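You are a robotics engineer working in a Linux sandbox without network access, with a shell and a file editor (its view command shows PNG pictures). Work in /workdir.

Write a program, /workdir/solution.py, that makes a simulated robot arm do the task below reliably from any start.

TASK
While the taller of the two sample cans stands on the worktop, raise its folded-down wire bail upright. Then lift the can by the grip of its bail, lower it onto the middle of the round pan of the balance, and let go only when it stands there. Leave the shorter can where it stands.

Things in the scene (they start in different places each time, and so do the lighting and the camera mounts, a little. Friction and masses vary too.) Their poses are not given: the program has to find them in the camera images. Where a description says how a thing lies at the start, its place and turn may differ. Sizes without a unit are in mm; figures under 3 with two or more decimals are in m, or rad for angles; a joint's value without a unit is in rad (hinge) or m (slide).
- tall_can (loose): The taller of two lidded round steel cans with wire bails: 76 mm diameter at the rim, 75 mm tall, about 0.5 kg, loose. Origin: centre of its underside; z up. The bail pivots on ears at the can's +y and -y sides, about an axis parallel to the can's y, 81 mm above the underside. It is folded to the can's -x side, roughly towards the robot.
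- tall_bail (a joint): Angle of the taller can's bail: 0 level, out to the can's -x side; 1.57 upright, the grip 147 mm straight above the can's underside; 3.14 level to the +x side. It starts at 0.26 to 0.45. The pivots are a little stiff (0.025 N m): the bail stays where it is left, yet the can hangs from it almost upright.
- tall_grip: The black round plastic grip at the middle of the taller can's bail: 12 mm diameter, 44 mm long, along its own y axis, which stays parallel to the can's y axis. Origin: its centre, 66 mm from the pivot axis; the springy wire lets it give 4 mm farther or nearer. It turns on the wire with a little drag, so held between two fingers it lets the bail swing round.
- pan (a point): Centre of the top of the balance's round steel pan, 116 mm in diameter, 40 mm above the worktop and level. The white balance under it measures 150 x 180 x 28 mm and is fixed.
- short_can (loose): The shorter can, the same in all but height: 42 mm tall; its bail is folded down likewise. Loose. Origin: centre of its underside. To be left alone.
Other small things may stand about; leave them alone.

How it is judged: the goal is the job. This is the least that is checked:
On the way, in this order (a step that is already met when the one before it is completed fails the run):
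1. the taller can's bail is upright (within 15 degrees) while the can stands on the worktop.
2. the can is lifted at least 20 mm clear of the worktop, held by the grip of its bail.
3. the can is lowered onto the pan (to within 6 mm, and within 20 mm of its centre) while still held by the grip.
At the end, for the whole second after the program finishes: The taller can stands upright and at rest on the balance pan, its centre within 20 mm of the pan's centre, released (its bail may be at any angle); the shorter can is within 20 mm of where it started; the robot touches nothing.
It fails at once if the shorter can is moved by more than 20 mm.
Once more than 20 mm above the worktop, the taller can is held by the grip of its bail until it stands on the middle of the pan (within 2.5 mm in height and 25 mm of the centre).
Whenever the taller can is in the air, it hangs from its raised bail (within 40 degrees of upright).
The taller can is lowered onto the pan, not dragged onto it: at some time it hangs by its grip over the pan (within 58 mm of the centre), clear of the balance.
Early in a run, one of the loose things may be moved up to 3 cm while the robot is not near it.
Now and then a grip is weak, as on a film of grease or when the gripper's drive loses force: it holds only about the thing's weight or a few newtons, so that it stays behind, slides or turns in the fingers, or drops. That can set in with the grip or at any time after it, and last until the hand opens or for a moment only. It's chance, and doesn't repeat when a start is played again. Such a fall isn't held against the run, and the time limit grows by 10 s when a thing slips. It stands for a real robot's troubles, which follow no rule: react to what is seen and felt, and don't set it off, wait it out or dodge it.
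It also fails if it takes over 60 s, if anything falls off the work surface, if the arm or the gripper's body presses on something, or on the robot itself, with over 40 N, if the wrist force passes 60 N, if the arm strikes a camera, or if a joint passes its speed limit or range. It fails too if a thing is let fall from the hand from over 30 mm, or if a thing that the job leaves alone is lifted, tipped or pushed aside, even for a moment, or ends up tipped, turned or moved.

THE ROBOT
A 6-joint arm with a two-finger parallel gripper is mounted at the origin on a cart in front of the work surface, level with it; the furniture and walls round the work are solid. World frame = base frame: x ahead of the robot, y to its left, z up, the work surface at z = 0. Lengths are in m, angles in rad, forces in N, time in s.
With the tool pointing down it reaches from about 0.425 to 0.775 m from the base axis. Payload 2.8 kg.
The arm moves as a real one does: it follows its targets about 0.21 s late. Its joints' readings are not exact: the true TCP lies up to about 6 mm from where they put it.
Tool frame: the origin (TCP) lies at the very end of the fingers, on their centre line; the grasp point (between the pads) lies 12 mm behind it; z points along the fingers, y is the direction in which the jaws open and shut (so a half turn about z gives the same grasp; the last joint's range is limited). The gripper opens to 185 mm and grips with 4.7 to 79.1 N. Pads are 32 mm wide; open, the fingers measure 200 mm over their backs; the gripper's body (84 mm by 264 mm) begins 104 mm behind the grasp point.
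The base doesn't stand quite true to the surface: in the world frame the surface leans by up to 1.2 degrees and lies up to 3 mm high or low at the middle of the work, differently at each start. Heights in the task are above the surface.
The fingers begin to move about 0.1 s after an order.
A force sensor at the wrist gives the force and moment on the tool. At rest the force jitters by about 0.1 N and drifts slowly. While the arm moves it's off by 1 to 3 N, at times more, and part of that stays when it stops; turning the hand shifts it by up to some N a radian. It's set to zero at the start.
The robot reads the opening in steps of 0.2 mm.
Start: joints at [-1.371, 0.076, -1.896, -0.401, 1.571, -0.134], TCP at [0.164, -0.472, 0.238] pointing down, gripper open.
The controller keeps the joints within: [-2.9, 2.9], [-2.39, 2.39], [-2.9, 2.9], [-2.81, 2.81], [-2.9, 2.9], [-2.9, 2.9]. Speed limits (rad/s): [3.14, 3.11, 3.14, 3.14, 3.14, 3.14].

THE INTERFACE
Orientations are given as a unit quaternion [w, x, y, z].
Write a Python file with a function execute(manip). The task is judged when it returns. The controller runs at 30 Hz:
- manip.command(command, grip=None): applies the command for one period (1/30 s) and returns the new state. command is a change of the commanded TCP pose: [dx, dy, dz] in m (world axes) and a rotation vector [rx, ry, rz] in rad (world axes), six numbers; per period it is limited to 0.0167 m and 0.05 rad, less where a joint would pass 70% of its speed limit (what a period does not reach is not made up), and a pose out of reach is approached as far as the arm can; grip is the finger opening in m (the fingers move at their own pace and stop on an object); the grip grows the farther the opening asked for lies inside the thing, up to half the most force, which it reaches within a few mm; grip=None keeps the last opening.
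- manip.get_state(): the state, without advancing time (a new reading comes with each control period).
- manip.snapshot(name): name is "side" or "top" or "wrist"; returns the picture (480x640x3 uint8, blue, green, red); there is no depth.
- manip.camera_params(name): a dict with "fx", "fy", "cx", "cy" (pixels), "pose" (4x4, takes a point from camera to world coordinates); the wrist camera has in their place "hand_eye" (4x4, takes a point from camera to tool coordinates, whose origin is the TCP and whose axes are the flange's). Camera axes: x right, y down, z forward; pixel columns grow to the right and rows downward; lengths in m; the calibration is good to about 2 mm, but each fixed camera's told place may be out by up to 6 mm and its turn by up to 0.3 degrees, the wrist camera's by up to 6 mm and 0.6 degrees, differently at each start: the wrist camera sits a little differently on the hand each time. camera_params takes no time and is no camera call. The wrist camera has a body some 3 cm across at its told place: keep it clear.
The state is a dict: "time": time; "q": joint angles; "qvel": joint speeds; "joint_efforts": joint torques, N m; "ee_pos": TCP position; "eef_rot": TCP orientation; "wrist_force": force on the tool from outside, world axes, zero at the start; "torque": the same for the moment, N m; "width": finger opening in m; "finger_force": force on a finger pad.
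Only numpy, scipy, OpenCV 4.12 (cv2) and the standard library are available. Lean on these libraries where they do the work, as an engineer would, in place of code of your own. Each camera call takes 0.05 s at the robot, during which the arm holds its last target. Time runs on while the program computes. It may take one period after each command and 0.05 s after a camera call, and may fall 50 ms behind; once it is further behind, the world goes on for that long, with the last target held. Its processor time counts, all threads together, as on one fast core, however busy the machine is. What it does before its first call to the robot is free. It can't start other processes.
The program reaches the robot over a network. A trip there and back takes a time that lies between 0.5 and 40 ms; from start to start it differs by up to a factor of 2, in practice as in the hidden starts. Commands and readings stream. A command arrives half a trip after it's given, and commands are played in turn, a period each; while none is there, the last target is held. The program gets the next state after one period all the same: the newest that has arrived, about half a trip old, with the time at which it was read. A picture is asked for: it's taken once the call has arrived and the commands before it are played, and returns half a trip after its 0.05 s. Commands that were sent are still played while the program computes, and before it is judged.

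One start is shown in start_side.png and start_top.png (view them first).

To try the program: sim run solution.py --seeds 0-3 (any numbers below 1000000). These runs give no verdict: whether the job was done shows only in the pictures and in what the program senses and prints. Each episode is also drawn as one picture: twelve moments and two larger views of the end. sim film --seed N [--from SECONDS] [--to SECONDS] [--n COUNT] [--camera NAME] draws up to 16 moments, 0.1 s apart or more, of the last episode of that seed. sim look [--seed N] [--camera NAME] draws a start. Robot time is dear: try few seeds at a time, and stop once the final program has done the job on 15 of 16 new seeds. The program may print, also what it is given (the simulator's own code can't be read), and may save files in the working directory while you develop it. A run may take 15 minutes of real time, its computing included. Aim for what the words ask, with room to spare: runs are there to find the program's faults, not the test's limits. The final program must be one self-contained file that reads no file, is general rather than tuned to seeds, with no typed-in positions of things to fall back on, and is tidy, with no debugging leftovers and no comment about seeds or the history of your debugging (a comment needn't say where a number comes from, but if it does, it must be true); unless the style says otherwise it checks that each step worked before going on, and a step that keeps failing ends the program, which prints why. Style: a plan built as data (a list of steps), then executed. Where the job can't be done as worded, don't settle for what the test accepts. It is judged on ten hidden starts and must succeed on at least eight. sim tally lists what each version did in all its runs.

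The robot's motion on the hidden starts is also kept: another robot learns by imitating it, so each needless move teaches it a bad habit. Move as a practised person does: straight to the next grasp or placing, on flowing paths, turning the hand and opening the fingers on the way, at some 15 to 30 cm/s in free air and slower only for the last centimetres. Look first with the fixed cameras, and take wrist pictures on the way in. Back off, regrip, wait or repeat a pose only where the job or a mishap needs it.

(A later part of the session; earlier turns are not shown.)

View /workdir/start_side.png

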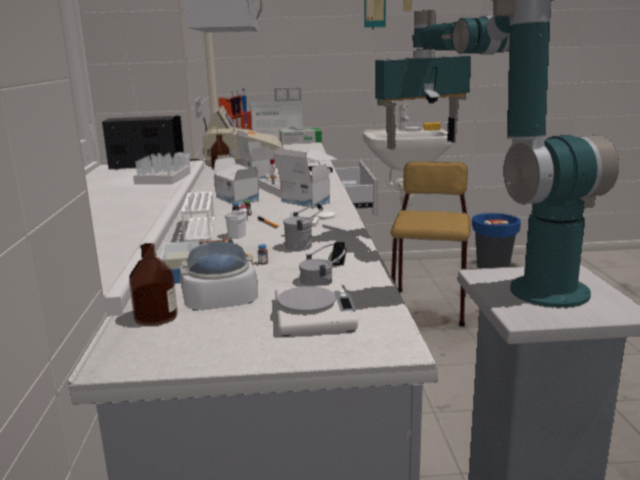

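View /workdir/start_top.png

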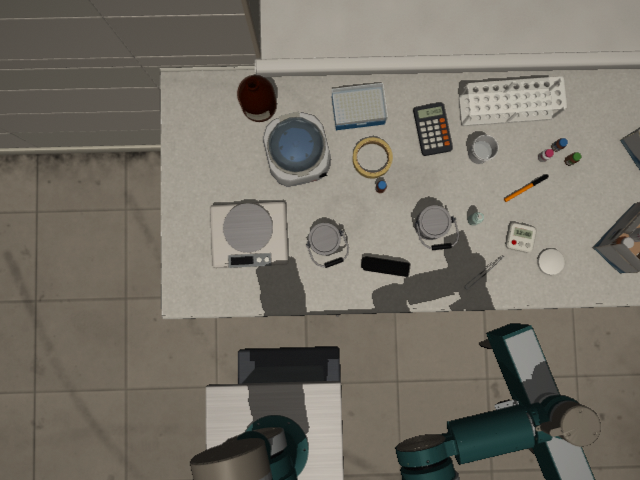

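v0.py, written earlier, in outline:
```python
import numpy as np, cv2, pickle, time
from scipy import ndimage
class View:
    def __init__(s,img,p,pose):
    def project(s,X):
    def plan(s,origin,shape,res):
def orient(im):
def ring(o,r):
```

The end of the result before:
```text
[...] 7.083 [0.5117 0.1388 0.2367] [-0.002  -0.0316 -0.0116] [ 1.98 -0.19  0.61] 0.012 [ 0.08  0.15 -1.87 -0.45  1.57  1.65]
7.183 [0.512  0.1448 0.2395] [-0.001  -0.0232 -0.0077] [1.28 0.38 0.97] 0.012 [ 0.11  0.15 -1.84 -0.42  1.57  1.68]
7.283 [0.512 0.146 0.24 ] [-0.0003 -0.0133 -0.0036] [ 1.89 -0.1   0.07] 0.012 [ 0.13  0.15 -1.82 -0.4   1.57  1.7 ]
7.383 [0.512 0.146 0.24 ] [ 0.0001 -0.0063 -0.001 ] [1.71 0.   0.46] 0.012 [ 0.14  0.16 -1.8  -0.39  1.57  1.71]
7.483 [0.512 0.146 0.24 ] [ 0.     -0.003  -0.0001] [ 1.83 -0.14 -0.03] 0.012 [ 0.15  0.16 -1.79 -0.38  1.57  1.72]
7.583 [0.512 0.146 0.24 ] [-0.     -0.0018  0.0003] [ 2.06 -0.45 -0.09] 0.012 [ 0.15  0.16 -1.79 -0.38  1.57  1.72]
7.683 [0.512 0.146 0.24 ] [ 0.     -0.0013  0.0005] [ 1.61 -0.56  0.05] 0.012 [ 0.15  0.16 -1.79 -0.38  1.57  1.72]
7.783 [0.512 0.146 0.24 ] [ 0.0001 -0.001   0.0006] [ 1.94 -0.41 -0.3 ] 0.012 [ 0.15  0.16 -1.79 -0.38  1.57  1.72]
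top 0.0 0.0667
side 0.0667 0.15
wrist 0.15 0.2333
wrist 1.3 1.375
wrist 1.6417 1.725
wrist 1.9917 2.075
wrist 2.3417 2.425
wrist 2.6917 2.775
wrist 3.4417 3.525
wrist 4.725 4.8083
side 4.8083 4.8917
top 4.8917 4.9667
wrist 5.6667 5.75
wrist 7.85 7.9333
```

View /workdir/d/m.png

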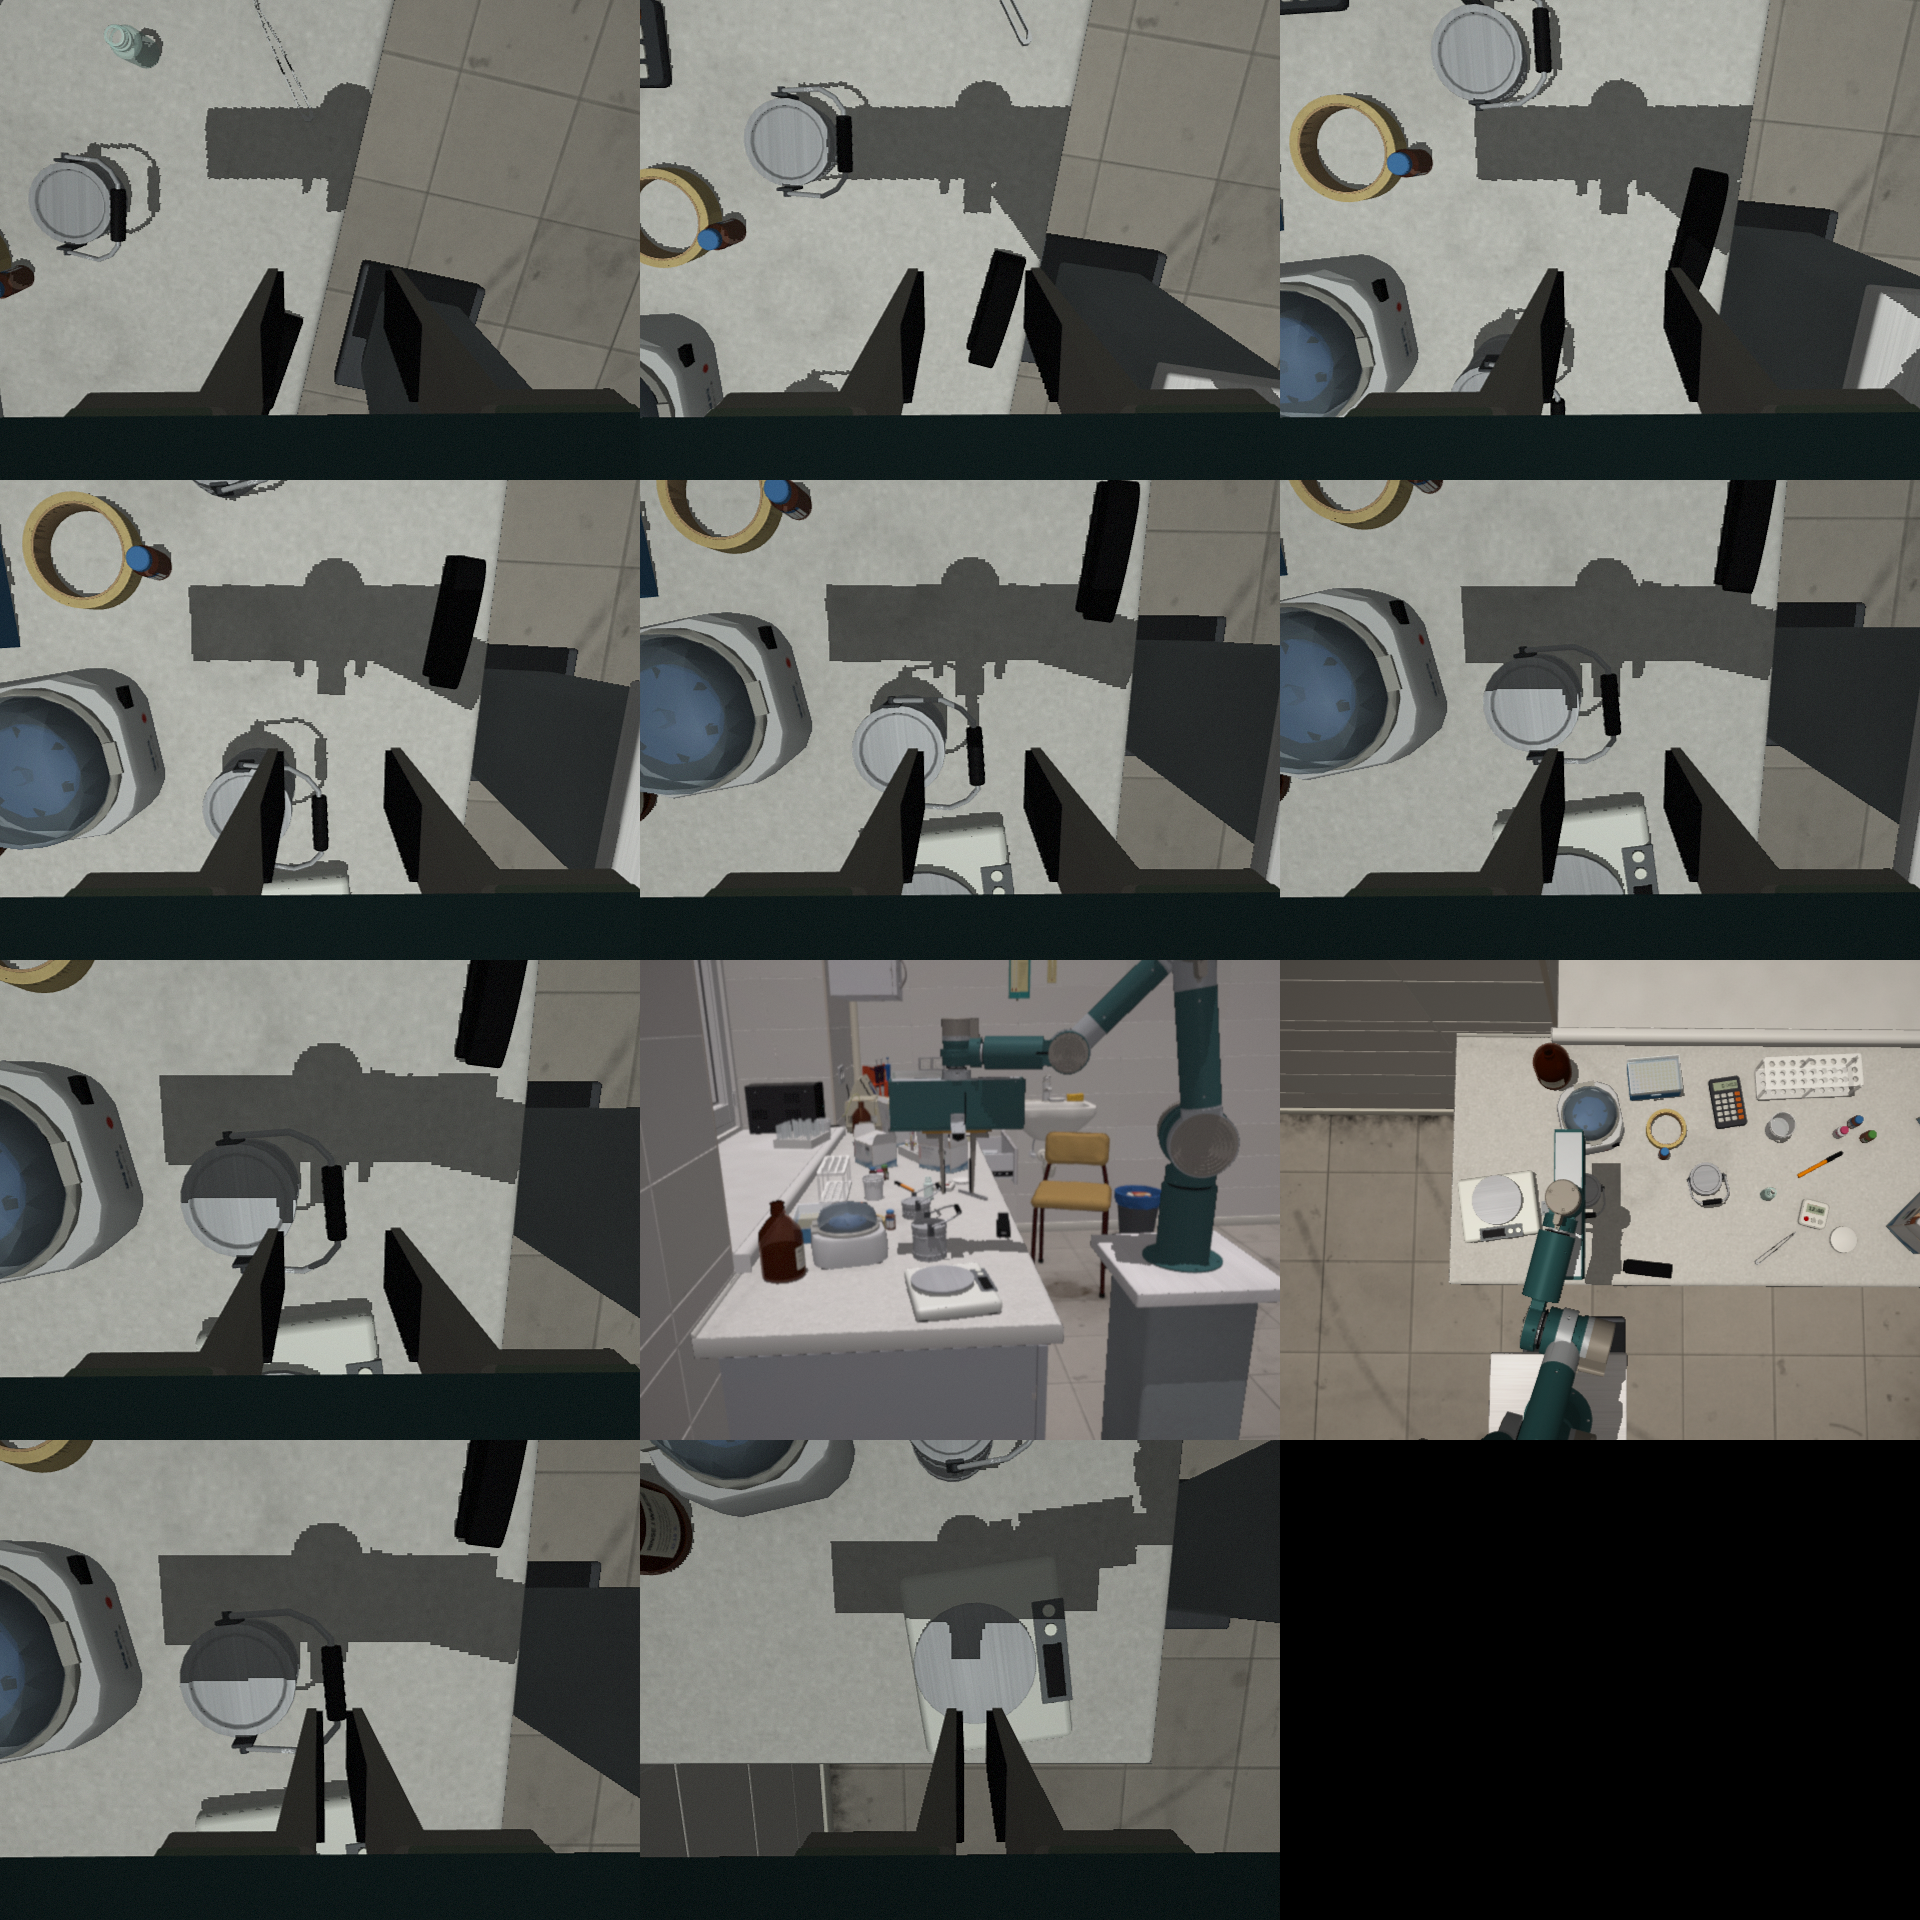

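```bash
cd /workdir; python3 -c "
import pickle,cv2,numpy as np
from v0 import View
log,pics=pickle.load(open('d/p2.pkl','rb'))
out=[]
for k in (9,12):
  n,im,p,a,b=pics[k]
  v=View(im,p,p['hand_eye']); S=4
  z=cv2.resize((255*(im[150:420,170:440]/255.)**.6).astype(np.uint8),None,fx=S,fy=S,interpolation=cv2.INTER_CUBIC)
  w=b['width']/2
  for x in (-.016,.016):
    for y in (-w,w):
      for zz in (0,-.05):
        u=(v.project(np.array([x,y,zz]))-[170,150]+.5)*S-.5; cv2.circle(z,tuple(int(c) for c in u),3,(0,0,255),-1)
  out.append(z)
cv2.imwrite('d/m.png',np.hstack(out))
ims=[]
for i in range(14):
  d=pickle.load(open(f'd/start_{i}.pkl','rb')); im=d['wrist'];print(d['wrist_p']['hand_eye'][:3,3], d['wrist_p']['fx'])
  ims.append(cv2.resize((255*(np.hstack([im[245:355,100:180],im[245:355,490:570]])/255.)**.6).astype(np.uint8),None,fx=3,fy=3,interpolation=cv2.INTER_CUBIC))
ims+=[ims[0]*0]*2
cv2.imwrite('d/m2.png',np.vstack([np.hstack(ims[i:i+4]) for i in range(0,16,4)]))
"
```

View /workdir/d/m.png

View /workdir/d/m2.png

```text
[ 0.07330815 -0.00532306 -0.21006773] 440.7818484169298
[ 0.07330795 -0.00532231 -0.21007264] 440.7818484169298
[ 0.07330206 -0.0053202  -0.21007873] 440.7818484169298
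[ 0.07330581 -0.00532218 -0.21007061] 440.7818484169298
[ 0.0733101 -0.0053227 -0.2100729] 440.7818484169298
[ 0.07330189 -0.00532066 -0.2100755 ] 440.7818484169298
[ 0.0733076  -0.00532237 -0.21007176] 440.7818484169298
[ 0.07331002 -0.00532226 -0.21007576] 440.7818484169298
[ 0.07330134 -0.00532003 -0.21007882] 440.7818484169298
[ 0.07330678 -0.00532135 -0.21007752] 440.7818484169298
[ 0.07330799 -0.00532259 -0.21007079] 440.7818484169298
[ 0.07330481 -0.00532029 -0.21008174] 440.7818484169298
[ 0.07330328 -0.00532167 -0.21007056] 440.7818484169298
[ 0.07330527 -0.00532066 -0.21007996] 440.7818484169298
```

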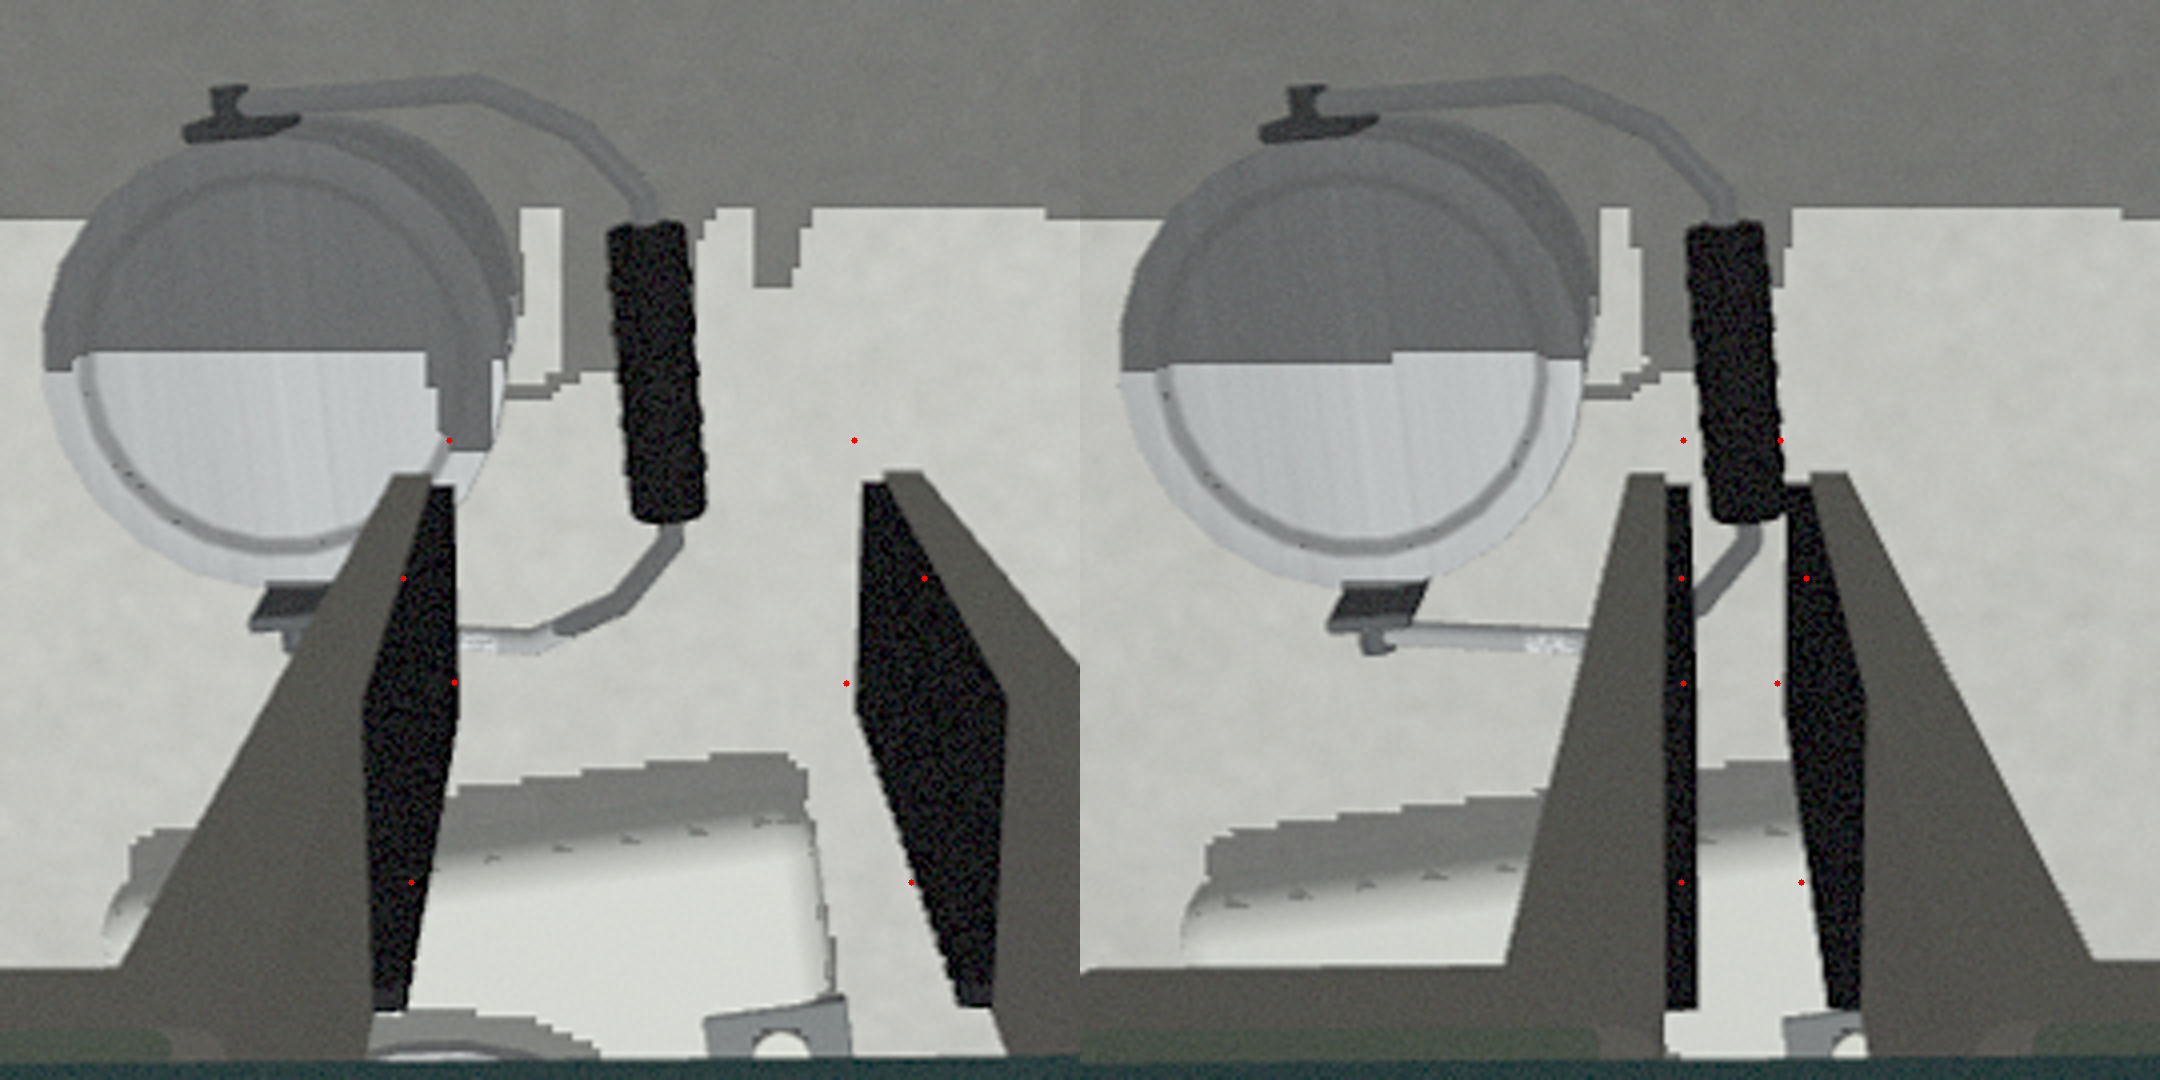

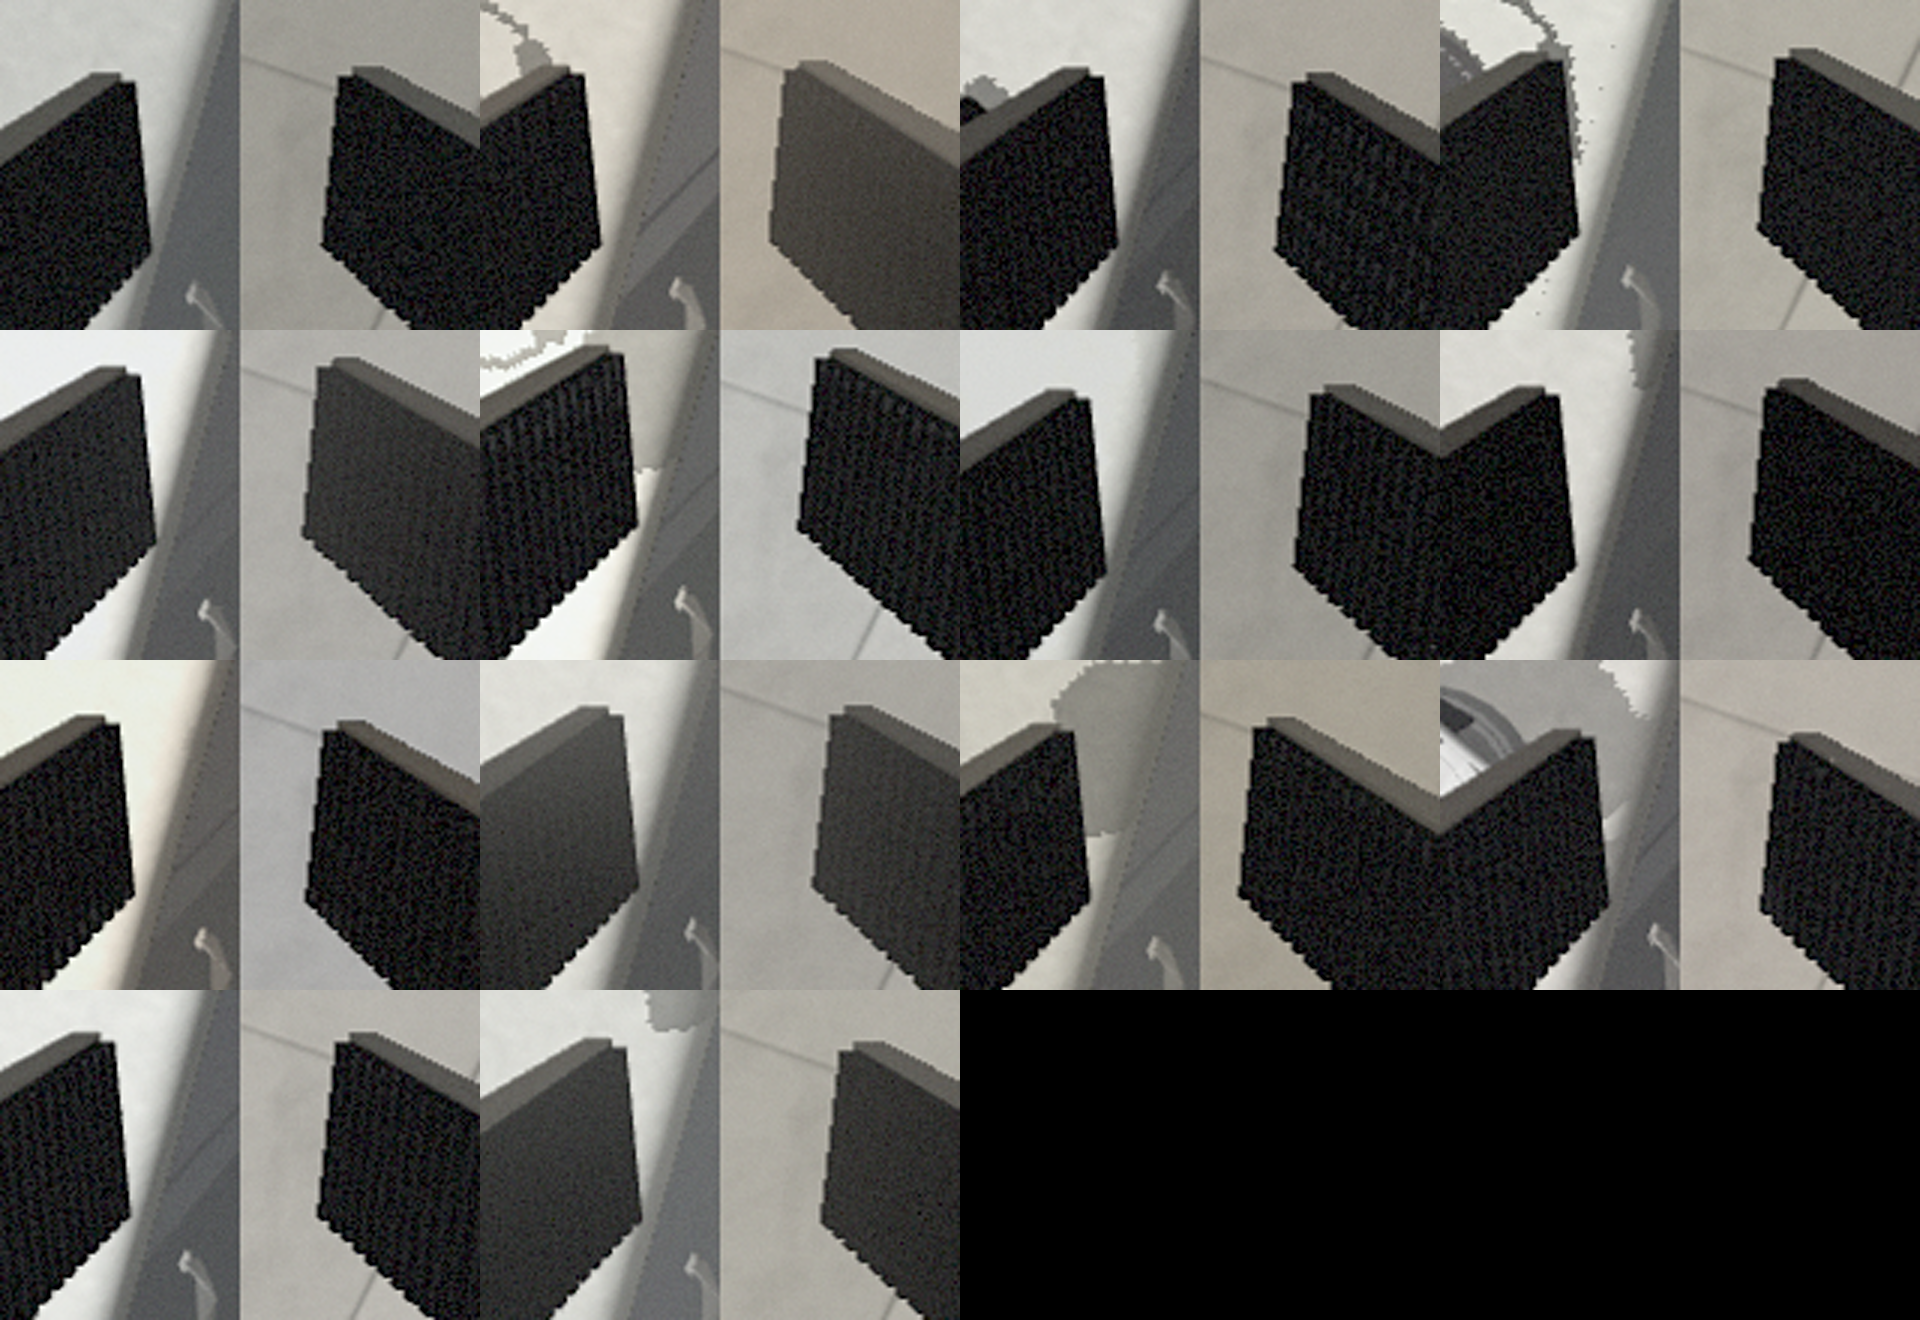

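```bash
cd /workdir; cat > v1.py <<'E'
import numpy as np, cv2, pickle, time
from scipy.optimize import least_squares
from scipy.spatial.transform import Rotation as Rot
from v0 import View
cv2.setNumThreads(1)
np.set_printoptions(precision=4,suppress=True,linewidth=200)
def sample(im,uv):
    uv=uv.astype(np.float32); sh=uv.shape[:-1]
    return cv2.remap(im,uv.reshape(-1,uv.shape[-2],2),None,cv2.INTER_LINEAR,borderMode=cv2.BORDER_REPLICATE).reshape(sh)
def fit(gray,model,x0,sig,kind,reaches):
    # model(x)-> pixels (2,N,2): points and points just outside
    x=np.array(x0,float)
    for reach in reaches:
        p,o=model(x); n=o-p; n/=np.linalg.norm(n,axis=1,keepdims=True)
        s=np.arange(-reach-2,reach+2.01,.5)
        prof=sample(gray,p[:,None]+s[None,:,None]*n[:,None])
        a,m,b=prof[:,:-4],prof[:,2:-2],prof[:,4:]
        d=b-a
        a2=np.pad(prof,((0,0),(2,2)),mode='edge'); line=(a2[:,:-8]+a2[:,8:])/2-m
        r=np.where(kind[:,None]==1,d,np.where(kind[:,None]==0,abs(d),line)); s=s[2:-2]
        i=np.arange(len(p)); lvl=prof.mean(1)+15
        pk=(r[:,1:-1]>=r[:,:-2])&(r[:,1:-1]>r[:,2:])
        sc=np.sqrt(np.maximum(r[:,1:-1],0))*pk*np.exp(-.5*(s[1:-1]/reach)**2)
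        k=sc.argmax(1)+1
        l,c,h=r[i,k-1],r[i,k],r[i,k+1]
        off=s[k]+.25*(h-l)/np.maximum(2*c-l-h,1e-6)
        ok=(sc.max(1)>0)&(c>np.maximum(3,.025*lvl))
        q=p+np.where(ok,off,0)[:,None]*n
        f=max(.5,reach/5)
        res=lambda x:np.r_[((model(x)[0]-q)*n).sum(1)[ok]/f,(x-x0)/sig]
        x=least_squares(res,x,x_scale=sig,loss='cauchy',max_nfev=8).x
    e=((model(x)[0]-q)*n).sum(1)
    return x,ok&(abs(e)<1),e,q
def he(p,x):
    T=np.array(p['hand_eye']).copy(); T[:3,:3]=T[:3,:3]@Rot.from_rotvec(x[3:]).as_matrix(); T[:3,3]+=x[:3]; return T
def pads(w,hw=.016):
    P=[];O=[]
    for s in (-1,1):
        for x in np.linspace(-.014,.014,14): P.append([x,s*w/2,0]);O.append([0,0,1])
        for z in np.linspace(-.03,-.002,14): P.append([-hw,s*w/2,z]);O.append([-1,0,0])
        for y in np.linspace(.0008,.0016,4): P.append([hw,s*(w/2+y),0]);O.append([1,0,0])
    P=np.array(P);return np.array([P,P+.001*np.array(O)])
def calib(im,p,w,hw=.016):
    g=cv2.GaussianBlur(cv2.cvtColor(im,cv2.COLOR_BGR2GRAY).astype(np.float32),(0,0),.7)
    M=pads(w,hw)
    return fit(g,lambda x:View(im,p,he(p,x)).project(M),np.zeros(6),np.r_[[.004]*3,[.006]*3],np.ones(M.shape[1]),(18,6,3))+(M,)
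if __name__=='__main__':
  for i in range(14):
    d=pickle.load(open(f'd/start_{i}.pkl','rb'));t=time.time()
    x,ok,e,q,M=calib(d['wrist'],d['wrist_p'],d['state']['width'])
    T=he(d['wrist_p'],x)
    print(i,x*1000,ok.mean(),e[ok].std().round(2),e[28:32].round(1),e[-4:].round(1),np.linalg.inv(T)[:3,3],round(time.time()-t,3))
  log,pics=pickle.load(open('d/p2.pkl','rb'))
  for k in (2,7,8,9,12,13):
    n,im,p,a,b=pics[k]
    x,ok,e,q,M=calib(im,p,b['width']);T=he(p,x)
    print(b['width'],x*1000,ok.mean(),e[ok].std().round(2),np.linalg.inv(T)[:3,3])
    if k==2:T0=T
    v=View(im,p,T0);P=v.project(M[0]); print('  ',(q-P)[[2,7,12,16,26,29,34,39,44,48,58,61]].round(1).tolist())
E
python3 v1.py
```

```text
0 [ 0.6123  0.9141  5.9533 -0.0758  0.9979  2.1708] 0.453125 0.34 [-0.3 -0.3 -0.3 -0.3] [-0.8 -0.8 -0.8 -0.8] [0.0042 0.0264 0.2155] 0.028
1 [ 2.5646  5.8097 -0.3455  0.9674 -0.5394 -9.898 ] 0.265625 0.37 [-1.7 -1.7 -1.7 -1.7] [-0.8 -0.8 -0.6 -0.1] [-0.0006  0.0272  0.222 ] 0.024
2 [ 5.5298 -4.094  -4.4075  0.7029 -1.5544 -0.9585] 0.109375 0.28 [-1.8 -1.8 -1.8 -1.8] [0.  0.  0.1 0.1] [0.0097 0.0291 0.2266] 0.023
3 [ 0.7357 -1.3631  2.2396 -1.7921  2.0141  7.6033] 0.328125 0.35 [ 0.1  0.2  0.8 -3.3] [3.5 3.8 4.1 4.2] [0.0064 0.0253 0.2192] 0.025
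4 [-3.5877  0.3733 -0.8377  2.0093  4.172   3.061 ] 0.796875 0.33 [5.9 6.  5.9 5.9] [4.3 4.3 4.3 4.3] [0.0041 0.0213 0.2211] 0.034
5 [-5.6957 -4.9685 10.4461 -0.3228 -2.736  -9.6657] 0.40625 0.36 [-2.6  0.3  0.3  0.4] [-0.9 -0.7 -0.4 -0.1] [0.0107 0.0213 0.2097] 0.029
6 [-2.2249  0.6504  4.7481  4.763   2.3799  7.0593] 0.546875 0.44 [6.5 6.5 6.5 6.5] [0.4 0.4 0.4 0.4] [0.0043 0.0244 0.2159] 0.032
7 [-0.4043  2.3533  1.7131  1.242  -0.1609 -1.0847] 0.796875 0.33 [-2.7 -2.7 -2.7 -2.7] [-1.9 -1.9  0.1 -0.1] [0.003  0.0248 0.2194] 0.025
8 [  2.0203   2.3886   2.814   -1.724   -2.2931 -16.3841] 0.6875 0.34 [-1. -1. -1. -1.] [0. 0. 0. 0.] [0.003  0.0268 0.2189] 0.024
9 [-1.4896 -2.0607  0.7641  0.3334 -0.6715 12.5299] 0.375 0.38 [-0.1 -0.2 -0.2 -0.2] [-1.7 -1.7 -1.7 -1.7] [0.0078 0.0232 0.2201] 0.025
10 [  1.2384   9.3966  -2.6294   0.014    1.3741 -27.9473] 0.109375 0.17 [0.6 0.6 0.6 0.6] [-0.3  0.   0.2  0.2] [-0.0051  0.025   0.224 ] 0.022
11 [ 10.3426  -7.2948 -13.2894  -1.083   -0.6437  -0.2625] 0.453125 0.3 [-0.2  0.4  0.4  0.4] [0.1 0.1 0.1 0.1] [0.0128 0.0314 0.2364] 0.024
12 [ -4.4341   5.6112   7.4275  -0.9847   1.1271 -28.9325] 0.1875 0.43 [-1.2 -1.2 -1.2 -1.2] [ 0.5  0.6  0.7 -3. ] [-0.0012  0.0216  0.2129] 0.021
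13 [-5.6757 -1.486  11.3428 -0.5344 -0.0185  8.594 ] 0.09375 0.23 [-0.5 -0.5 -0.5 -0.5] [-1. -1. -1. -1.] [0.007  0.0214 0.2088] 0.022
0.18456 [ 0.6123  0.9141  5.9533 -0.0758  0.9979  2.1708] 0.453125 0.34 [0.0042 0.0264 0.2155]
   [[0.6, -0.4], [0.6, -0.4], [1.9, -1.3], [0.7, -0.6], [0.7, -0.4], [0.6, -0.3], [0.8, -0.3], [0.5, -0.5], [0.4, -0.7], [0.2, -0.0], [0.3, -0.2], [0.2, -0.8]]
0.04992 [  8.0346  -4.8072 -16.8455   2.6112  -0.9145   1.2576] 0.1875 0.29 [0.0104 0.0292 0.2393]
   [[15.0, -1.8], [14.6, 3.3], [15.5, 1.5], [16.9, -5.0], [15.2, -3.9], [15.8, 2.2], [6.8, -2.4], [7.3, 0.2], [7.3, 1.8], [7.2, -4.7], [7.0, 0.5], [7.2, 3.0]]
0.04992 [  5.0725  -2.7805  -6.9344  -0.9458  -1.1059 -24.4409] 0.1875 0.4 [0.0077 0.0279 0.229 ]
   [[12.1, -2.3], [12.5, -0.9], [12.9, 0.6], [13.4, -5.4], [12.1, -3.4], [13.2, 1.1], [4.6, -2.7], [6.8, 3.5], [5.7, 1.8], [4.7, -1.9], [5.0, -2.2], [5.6, 3.0]]
0.04992 [ 11.2055  -2.5189 -20.0437  -0.1777  -1.1359   0.0287] 0.25 0.45 [0.0081 0.0309 0.2432]
   [[4.7, -2.1], [4.2, 2.1], [4.5, 2.5], [5.2, -4.8], [4.6, -0.3], [5.2, 1.5], [-1.6, -1.0], [-1.6, 0.3], [-1.5, 1.6], [-2.5, -3.6], [-1.8, -2.0], [-1.7, 2.1]]
0.012 [ 11.2212  -0.5358 -25.1967   0.919   -0.1055   0.0333] 0.125 0.48 [0.0059 0.0301 0.2482]
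   [[-1.8, -2.2], [-1.8, 1.0], [-1.7, 4.3], [-2.0, -8.5], [-1.8, -4.6], [-1.4, 3.6], [-5.5, -2.1], [-5.6, 1.1], [-5.6, 4.4], [-6.6, -8.4], [-5.7, -4.5], [-6.0, 5.7]]
0.012 [ 14.1711 -11.6039 -35.9644   1.3768  -0.7903   0.9556] 0.125 0.53 [0.0172 0.0307 0.2593]
   [[20.2, -7.6], [20.7, -0.3], [21.0, 4.2], [22.4, -13.1], [20.7, -7.8], [21.5, 5.9], [15.5, -4.5], [15.5, -0.9], [15.8, 4.2], [16.2, -13.1], [15.5, -7.7], [15.4, 3.3]]
```

```bash
cd /workdir; sed -i "s/x=least_squares(res,x,x_scale=sig,loss='cauchy',max_nfev=8).x/x=x+sig*least_squares(lambda u:res(x+u*sig),np.zeros(len(x)),loss='soft_l1' if reach>3 else 'cauchy',max_nfev=20,xtol=1e-3,ftol=1e-3).x/; s/sc=np.sqrt(np.maximum(r\[:,1:-1\],0))/sc=np.maximum(r[:,1:-1],0)/" v1.py
cat > t1.py <<'E'
from v1 import *
import v1
def pads(w,hw=.015):
    P=[];O=[]
    for s in (-1,1):
        for x in np.linspace(-.012,.012,14): P.append([x,s*w/2,0]);O.append([0,0,1] if w>.03 else [0,-s,0])
        for z in np.linspace(-.025,-.005,8): P.append([-hw,s*w/2,z]);O.append([-1,0,0])
        for y in np.linspace(.001,.002,4): P.append([hw,s*(w/2+y),0]);O.append([1,0,0])
    P=np.array(P);return np.array([P,P+.001*np.array(O)])
v1.pads=pads
X=[]
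for hw in (.015,.016):
  X=[]
  for i in range(14):
    d=pickle.load(open(f'd/start_{i}.pkl','rb'));t=time.time()
    x,ok,e,q,M=calib(d['wrist'],d['wrist_p'],d['state']['width'],hw)
    T=he(d['wrist_p'],x);X.append(x)
    print(i,x*1000,ok.mean().round(2),e[ok].std().round(2),e[[14,21,23,40,47,49]].round(1),np.linalg.inv(T)[:3,3],round(time.time()-t,3))
  print(np.median(X,0)*1000)
log,pics=pickle.load(open('d/p2.pkl','rb'))
for k in (2,7,8,9,12,13):
    n,im,p,a,b=pics[k]
    x,ok,e,q,M=calib(im,p,b['width'],.015);T=he(p,x)
    print(b['width'],x*1000,ok.mean(),e[ok].std().round(2),np.linalg.inv(T)[:3,3])
    if k==2:T0=T
    v=View(im,p,T0);P=v.project(M[0]); print('  ',(q-P)[[2,11,14,21,23,28,37,40,47,49]].round(1).tolist())
E
python3 t1.py
```

```text
0 [ 2.7071  0.6613  3.3782  0.0505 -0.0115 -2.3159] 0.6 0.29 [ 1.1  1.2  0.   0.  -0.1  0.1] [0.0046 0.028  0.2184] 0.034
1 [ 0.1527  0.9538  6.0654  2.4863 21.8305 -3.7556] 0.6 0.37 [ 1.2  0.9 -0.1 -0.3  0.1  0.6] [-0.0004  0.0266  0.2152] 0.024
2 [ 1.753   0.6436  4.2654 -1.2712  0.676  -8.0782] 0.42 0.39 [ 3.5  2.2  0.2 -0.  -2.7 -0.2] [0.0043 0.0269 0.2174] 0.032
3 [-0.008  -2.8457  3.6683  0.5835 12.7217  1.0339] 0.69 0.38 [ 0.1  2.8 -0.1  0.4  1.   0.3] [0.0054 0.0255 0.2176] 0.024
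4 [-2.1878  1.2853 -2.0076  2.271  -0.141   3.6578] 0.9 0.31 [ 0.2  0.5  1.5 -0.2 -0.8  0. ] [0.0041 0.0224 0.2226] 0.024
5 [-1.4511 -0.0707 -4.1541 -0.9595 -0.0255  0.236 ] 0.1 0.33 [-0.3 -0.1 -0.7 -1.1 -0.9  1.3] [0.0054 0.022  0.2249] 0.03
6 [ 0.1521 -2.2146  6.2447  0.8369  2.7941  7.3583] 0.87 0.33 [-1.  -0.5 -0.2  0.4  0.7  1.8] [0.0071 0.0262 0.2151] 0.026
7 [ 0.1324  2.6049  2.7201  0.6146 -0.8209 -0.2595] 0.83 0.33 [-0.2 -0.2 -1.2 -0.6 -0.5 -0.2] [0.0029 0.0254 0.2185] 0.024
8 [ 3.0879 -4.1895 -6.4266 -0.1451 -2.2915 -3.5866] 0.27 0.25 [-0.7 -0.   0.  -4.1 -3.2  0. ] [0.0099 0.0261 0.2281] 0.027
9 [ 0.0284 -0.323   0.0927 -1.8071 -1.2581 -5.8477] 0.38 0.14 [-2.6 -5.5 -0.1 -2.8 -2.4 -0.2] [0.0058 0.0242 0.2211] 0.03
10 [  0.6146   8.3132  -1.4531   0.237    0.3738 -22.6174] 0.17 0.28 [ 2.5 -0.1 -0.5 -0.5 -0.2 -0. ] [-0.0036  0.0248  0.2227] 0.02
11 [  2.4928  -1.752   -0.5103   1.1289  -0.8292 -23.5374] 0.46 0.33 [-9.8 -9.3 11.2 -0.2 -0.8  0.1] [0.0066 0.0273 0.2222] 0.025
12 [-4.7884  2.5346 10.0505  2.2512  1.5422 -0.6047] 0.52 0.36 [ 0.5  0.4 -0.1  0.6  0.7  3.4] [0.0024 0.0226 0.2102] 0.022
13 [-1.5147  1.5634  7.2586 -0.1201  0.648  -6.4261] 0.21 0.25 [ 0.8  0.4 -0.  -0.4 -0.5 -0.2] [0.0035 0.0247 0.2137] 0.026
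[ 0.1423  0.6525  3.0491  0.4103  0.1812 -2.9513]
0 [ 2.3002  0.8108  3.3546 -1.0447 -0.0698 -1.0091] 0.54 0.36 [ 1.6  1.6 -3.3 -0.2  0.3  0.1] [0.0045 0.0273 0.2184] 0.029
1 [  2.2543   7.3354  -0.9121  -0.0741   0.4408 -10.68  ] 0.13 0.23 [-0.1  3.2 -1.9 -1.1 -0.9 -0. ] [-0.0024  0.0265  0.2225] 0.02
2 [  7.0908  -6.064  -11.6701   0.1322  -0.2256 -21.8438] 0.48 0.33 [ 0.  -2.4  1.4  0.8 -0.4  0.1] [0.0108 0.0291 0.2341] 0.032
3 [ -1.967    5.7901   4.2048   0.3824 -21.9313   2.531 ] 0.69 0.44 [ 0.1 -0.1  1.5  0.3  0.4  6.1] [0.0043 0.0236 0.2165] 0.026
4 [-0.0186  0.0571 -4.1859  0.7714  3.435   7.2365] 0.69 0.22 [5.1 5.1 0.1 3.9 2.1 0.2] [0.0047 0.0237 0.2252] 0.027
5 [-2.9728 -0.9659 -0.2841 -1.3547 -0.3568 -3.83  ] 0.29 0.14 [ 0.7  0.7 -0.2  1.2  1.1  0.1] [0.0063 0.0213 0.2208] 0.027
6 [ 0.8333 -0.0885  5.111   1.2162 -3.0317 -4.6642] 0.73 0.29 [ 1.8 -0.3 -0.5  6.6  6.4  0.1] [0.0059 0.0268 0.2163] 0.021
7 [0.4791 1.1125 0.4596 0.234  0.3296 0.1637] 0.44 0.33 [-1.5 -1.4  1.4 -0.5 -0.1  2.7] [0.0041 0.0252 0.2208] 0.025
8 [  1.2149  -1.3118  -2.0136   1.0268  -0.8838 -15.5949] 0.19 0.27 [-3.5 -0.3  1.7  1.4  1.5  0.1] [0.0064 0.0256 0.2233] 0.028
9 [ 3.0809 -1.2052 -3.6254 -2.8423 -0.0717  3.2493] 0.42 0.26 [-0.2 -0.1 -3.6 -1.6 -1.  -0.2] [0.0066 0.0261 0.2254] 0.035
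10 [ 4.6484  6.7884 -5.0668  0.1967  1.2492 -0.3821] 0.13 0.22 [  9.9   9.2 -10.6  -1.1  -0.7  -0.1] [-0.0018  0.028   0.2271] 0.026
11 [  9.837   -7.4593 -13.4526   0.9311  -0.5849  -0.6952] 0.56 0.36 [-0.5 -3.7  1.2  0.7 -0.7  0.1] [0.0129 0.0313 0.2364] 0.025
12 [-5.3231  2.6206 10.4326  1.4534  0.0859  3.8916] 0.46 0.37 [ 0.   2.4 -1.5  0.5  0.3  3.9] [0.0028 0.022  0.2097] 0.026
13 [ -0.6587  -0.6467   7.4316   0.0567  -2.1087 -10.4426] 0.29 0.14 [4.3 3.6 0.  3.2 2.8 0. ] [0.0061 0.0256 0.2137] 0.03
[ 1.0241 -0.0157 -0.5981  0.2154 -0.1486 -0.8522]
0.18456 [ 2.7071  0.6613  3.3782  0.0505 -0.0115 -2.3159] 0.5961538461538461 0.29 [0.0046 0.028  0.2184]
   [[-3.5, -1.1], [-3.5, -1.8], [-4.2, -0.7], [-3.5, -0.8], [-3.4, 0.3], [2.3, -2.8], [2.0, -3.5], [4.2, 0.5], [3.3, 0.5], [3.1, 0.4]]
0.04992 [  6.8157  -1.8508 -11.5399   2.5371  -1.003   -2.6789] 0.4807692307692308 0.51 [0.0073 0.0292 0.2338]
   [[3.7, -1.3], [4.3, -2.0], [4.8, -4.1], [4.3, -5.2], [4.9, -3.2], [2.9, -0.1], [2.5, -1.2], [1.4, -5.3], [1.4, -2.4], [1.7, 0.8]]
0.04992 [  3.3864   2.0711  -2.9927   2.7532   0.7543 -26.3819] 0.40384615384615385 0.45 [0.0024 0.0279 0.2247]
   [[5.9, -3.4], [6.5, -4.5], [6.6, -7.7], [6.0, -3.9], [6.2, -2.4], [3.7, -2.7], [2.5, -4.8], [3.6, -5.0], [3.4, -1.3], [3.3, 0.8]]
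0.04992 [ 6.661   1.4554 -9.2648 -0.4545  0.349  -7.811 ] 0.36538461538461536 0.32 [0.0036 0.0289 0.2317]
   [[9.0, -7.9], [8.4, -2.8], [9.6, -7.1], [8.6, -5.4], [8.5, -2.1], [2.4, -6.7], [2.6, -4.0], [3.0, -4.0], [3.2, -5.9], [2.6, 0.8]]
0.012 [  7.8336  -0.9694 -13.112    1.7259  -1.0809   9.0471] 0.7307692307692307 0.27 [0.0068 0.0296 0.2356]
   [[4.3, -3.0], [3.8, -0.1], [5.2, -7.0], [4.8, -4.6], [4.6, 1.3], [2.8, -3.1], [2.6, -0.3], [2.5, -5.9], [2.5, -1.3], [1.9, 1.0]]
0.012 [ 10.3763  -1.52   -20.9382   0.3147  -1.019    0.9843] 0.6730769230769231 0.3 [0.0071 0.03   0.2438]
   [[4.5, -4.4], [3.5, -1.0], [5.3, -9.1], [4.8, -6.2], [5.0, 1.2], [2.9, -4.4], [2.6, -1.0], [2.0, -8.4], [2.1, -6.4], [1.7, 1.0]]
```

```bash
cd /workdir; sed -i 's/p,o=model(x); n=o-p; n/p,o=model(x); n=(o-p)[:,::-1]*[1,-1]; n/' v1.py
python3 - <<'E'
import re
s=open('t1.py').read()
s=s.replace("O.append([0,0,1] if w>.03 else [0,-s,0])","O.append([s,0,0])").replace("O.append([-1,0,0])","O.append([0,0,s])").replace("O.append([1,0,0])","O.append([0,1,0])")
open('t1.py','w').write(s)
E
python3 t1.py
```

```text
0 [ 2.9309 -2.4448  3.1016  3.0694  8.2407  4.5098] 1.0 0.23 [-0.  -0.   0.2  0.6 -0.1  0.3] [0.0061 0.0287 0.2187] 0.019
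1 [2.4415 4.4554 2.328  0.7904 1.9503 3.9459] 1.0 0.21 [ 0.1 -0.1  0.  -0.1 -0.1  0.4] [0.0005 0.0276 0.2194] 0.018
2 [ 4.3065 -0.0749  0.5382  0.727  -2.7083 -4.9939] 1.0 0.21 [ 0.1 -0.1  0.1 -0.2  0.  -0. ] [0.0058 0.029  0.2215] 0.014
3 [-1.2155  0.246   2.5701  6.2659  0.3998 -1.0752] 0.77 0.37 [-0.1  0.5  1.   0.6 -0.1  0.1] [0.005  0.0253 0.2182] 0.015
4 [-1.1692  0.3485 -2.8954  0.0392  1.697   6.1783] 1.0 0.2 [ 0.1 -0.   0.1  0.  -0.2  0. ] [0.0047 0.0227 0.2237] 0.016
5 [-4.1764 -0.9777 -0.7279 -0.6645  0.0414 -4.1266] 1.0 0.2 [ 0.2 -0.1 -0.   0.3  0.1  0.1] [0.0062 0.0202 0.2209] 0.014
6 [ 0.1539 -1.4261  5.8163  2.5915  2.2832  3.4752] 1.0 0.22 [ 0.1 -0.   0.1  0.1 -0.1  0.2] [0.0063 0.0265 0.2155] 0.018
7 [0.1456 2.0357 2.9245 2.6878 0.2004 5.6313] 1.0 0.23 [ 0.2 -0.2  0.2  0.2 -0.2  0. ] [0.0034 0.0259 0.2183] 0.017
8 [ 1.4834  2.5303  2.7749  1.0646 -1.7741 -5.5041] 1.0 0.19 [ 0.2 -0.2  0.2 -0.1  0.1  0. ] [0.003  0.0268 0.2187] 0.016
9 [-0.2431 -1.7879  3.1384 -0.3796 -0.8301  0.3419] 1.0 0.22 [ 0.1  0.   0.   0.3 -0.2 -0. ] [0.0073 0.0249 0.218 ] 0.015
10 [ 3.4611  3.7727 -1.4452 -0.3624  4.5242  3.5695] 1.0 0.22 [-0.1 -0.2 -0.1 -0.1 -0.1  0. ] [0.0006 0.0275 0.2233] 0.018
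11 [ 3.9655 -1.5556 -0.8411  3.9653 -2.146  -3.8188] 0.98 0.22 [ 0.2 -0.2  0.1  0.   0.   0.3] [0.0072 0.0291 0.2227] 0.015
12 [-1.8472  0.9274  5.3834  1.3983  2.6153 -0.2856] 1.0 0.23 [-0.   0.1 -0.1 -0.  -0.4  0.1] [0.0038 0.0242 0.2155] 0.014
13 [-0.1247 -2.6301  4.1913  0.4964 -1.4175 -2.7121] 1.0 0.23 [-0.   0.   0.1  0.2  0.2  0.1] [0.0082 0.0255 0.217 ] 0.017
[0.1497 0.0855 2.6725 0.9275 0.3001 0.0282]
0 [ 2.1942 -0.5896  3.07    1.9654  1.2274  6.9326] 0.85 0.23 [-0.2  0.2  3.7  0.2 -0.1  4.6] [0.0058 0.0278 0.2186] 0.019
1 [1.4012 4.393  2.2907 1.51   2.2486 4.2739] 0.85 0.21 [-0.1  0.1  3.8 -0.2 -0.   4.1] [0.0005 0.0267 0.2192] 0.021
2 [ 3.2692 -0.6802  0.5741  1.2607 -0.5103 -5.7684] 0.87 0.23 [-0.2  0.1  3.9 -0.1  0.3  3.6] [0.0059 0.0282 0.2213] 0.016
3 [-1.7372  0.1177  2.5429  3.7214  0.4879 -1.8887] 0.85 0.39 [ 0.   0.6  0.1  0.4 -0.2  4. ] [0.005  0.0242 0.2182] 0.015
4 [-2.2593  0.3159 -2.9835  1.0751  1.8094  5.9416] 0.85 0.24 [-0.1  0.1  3.7 -0.1 -0.3  3.6] [0.0047 0.0219 0.2235] 0.017
5 [-5.2329 -0.8354 -0.7411  0.0783 -0.4812 -3.7521] 0.85 0.18 [-0.2  0.   3.6  0.   0.2  3.9] [0.0062 0.0193 0.2207] 0.02
6 [-0.6754 -1.3344  5.8444  2.0941  1.9599  4.0724] 0.83 0.23 [-0.3  0.1  3.8  0.2 -0.   4.1] [0.0063 0.0256 0.2153] 0.02
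7 [-0.762   1.7085  2.9609  2.6147  1.2821  4.9364] 0.83 0.23 [ 0.1 -0.1  4.  -0.1  0.1  3.8] [0.0035 0.025  0.218 ] 0.019
8 [ 0.4928  2.2242  2.7991  1.3783 -0.6411 -5.888 ] 0.85 0.2 [-0.1 -0.   4.1 -0.2  0.1  3.7] [0.0031 0.026  0.2185] 0.02
9 [-1.175  -1.7031  3.1366 -0.0868 -1.1787  0.1722] 0.85 0.21 [-0.2  0.1  3.8 -0.3  0.1  3.6] [0.0073 0.0241 0.2178] 0.02
10 [ 2.2914  2.8892 -1.5499  0.9805  7.8604  2.3637] 0.85 0.23 [ 0.1 -0.2 -0.3 -0.1  0.   3.4] [0.0007 0.0266 0.2231] 0.017
11 [ 2.7908 -1.8122 -0.893   5.2687 -1.1824 -4.3131] 0.85 0.26 [-0.1  0.1  3.9  0.1 -0.1  3.9] [0.0073 0.0283 0.2225] 0.02
12 [-2.7157  1.3229  5.3933  0.9867  1.1208  0.3894] 0.83 0.23 [-0.2  0.2  3.9 -0.1 -0.4  4.2] [0.0038 0.0233 0.2153] 0.021
13 [-0.9214 -2.4717  4.2179 -0.2242 -1.9619 -2.4602] 0.85 0.24 [-0.1  0.2  3.9 -0.2  0.2  4.1] [0.0082 0.0245 0.2168] 0.021
[-0.7187 -0.2359  2.671   1.3195  0.8043  0.2808]
0.18456 [ 2.9309 -2.4448  3.1016  3.0694  8.2407  4.5098] 1.0 0.23 [0.0061 0.0287 0.2187]
   [[0.0, 0.0], [0.0, 0.1], [0.0, 0.0], [0.1, -0.0], [-0.0, 0.2], [0.2, -0.1], [0.0, -0.2], [0.3, -0.5], [-0.0, 0.1], [0.0, 0.3]]
0.04992 [ 3.7696 -1.1527  2.0994  0.6112  2.7985  7.2067] 1.0 0.15 [0.0061 0.0288 0.2199]
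   [[0.0, -0.4], [-0.0, -0.2], [0.4, -0.6], [0.3, -0.5], [0.2, 0.1], [-0.5, -0.3], [-0.7, -0.2], [-0.5, -0.6], [-0.4, -0.4], [-0.4, -0.3]]
0.04992 [ 3.7677 -1.119   2.0436  0.7189  2.6556  7.4066] 1.0 0.14 [0.0061 0.0288 0.22  ]
   [[0.0, -0.4], [0.0, -0.2], [0.4, -0.6], [0.3, -0.5], [0.3, 0.2], [-0.5, -0.4], [-0.7, -0.2], [-0.6, -0.6], [-0.5, -0.4], [-0.4, -0.3]]
0.04992 [ 3.7462 -1.0959  2.1309  0.7141  2.6036  7.6053] 1.0 0.15 [0.0061 0.0288 0.2199]
   [[0.0, -0.4], [-0.0, -0.2], [0.4, -0.6], [0.3, -0.5], [0.2, 0.2], [-0.4, -0.4], [-0.6, -0.2], [-0.5, -0.6], [-0.4, -0.4], [-0.4, -0.3]]
0.012 [  8.3036  -0.914  -12.7046  -0.093   -1.4881   6.6876] 0.9807692307692307 0.37 [0.0068 0.0297 0.2354]
   [[1.5, -2.7], [0.8, -1.0], [1.3, -5.2], [1.8, -3.7], [1.3, -0.1], [-0.3, -2.7], [-0.3, -0.9], [-1.3, -5.0], [-1.1, -3.6], [-0.4, -0.3]]
0.012 [  7.8509  -0.8203 -11.3611   0.026   -1.7418   6.6138] 1.0 0.25 [0.0067 0.0296 0.234 ]
   [[1.8, -2.5], [0.8, -0.9], [1.1, -4.6], [1.7, -3.4], [1.2, -0.1], [-0.3, -2.5], [-0.2, -0.9], [-1.3, -4.5], [-0.5, -3.3], [-0.3, -0.3]]
```

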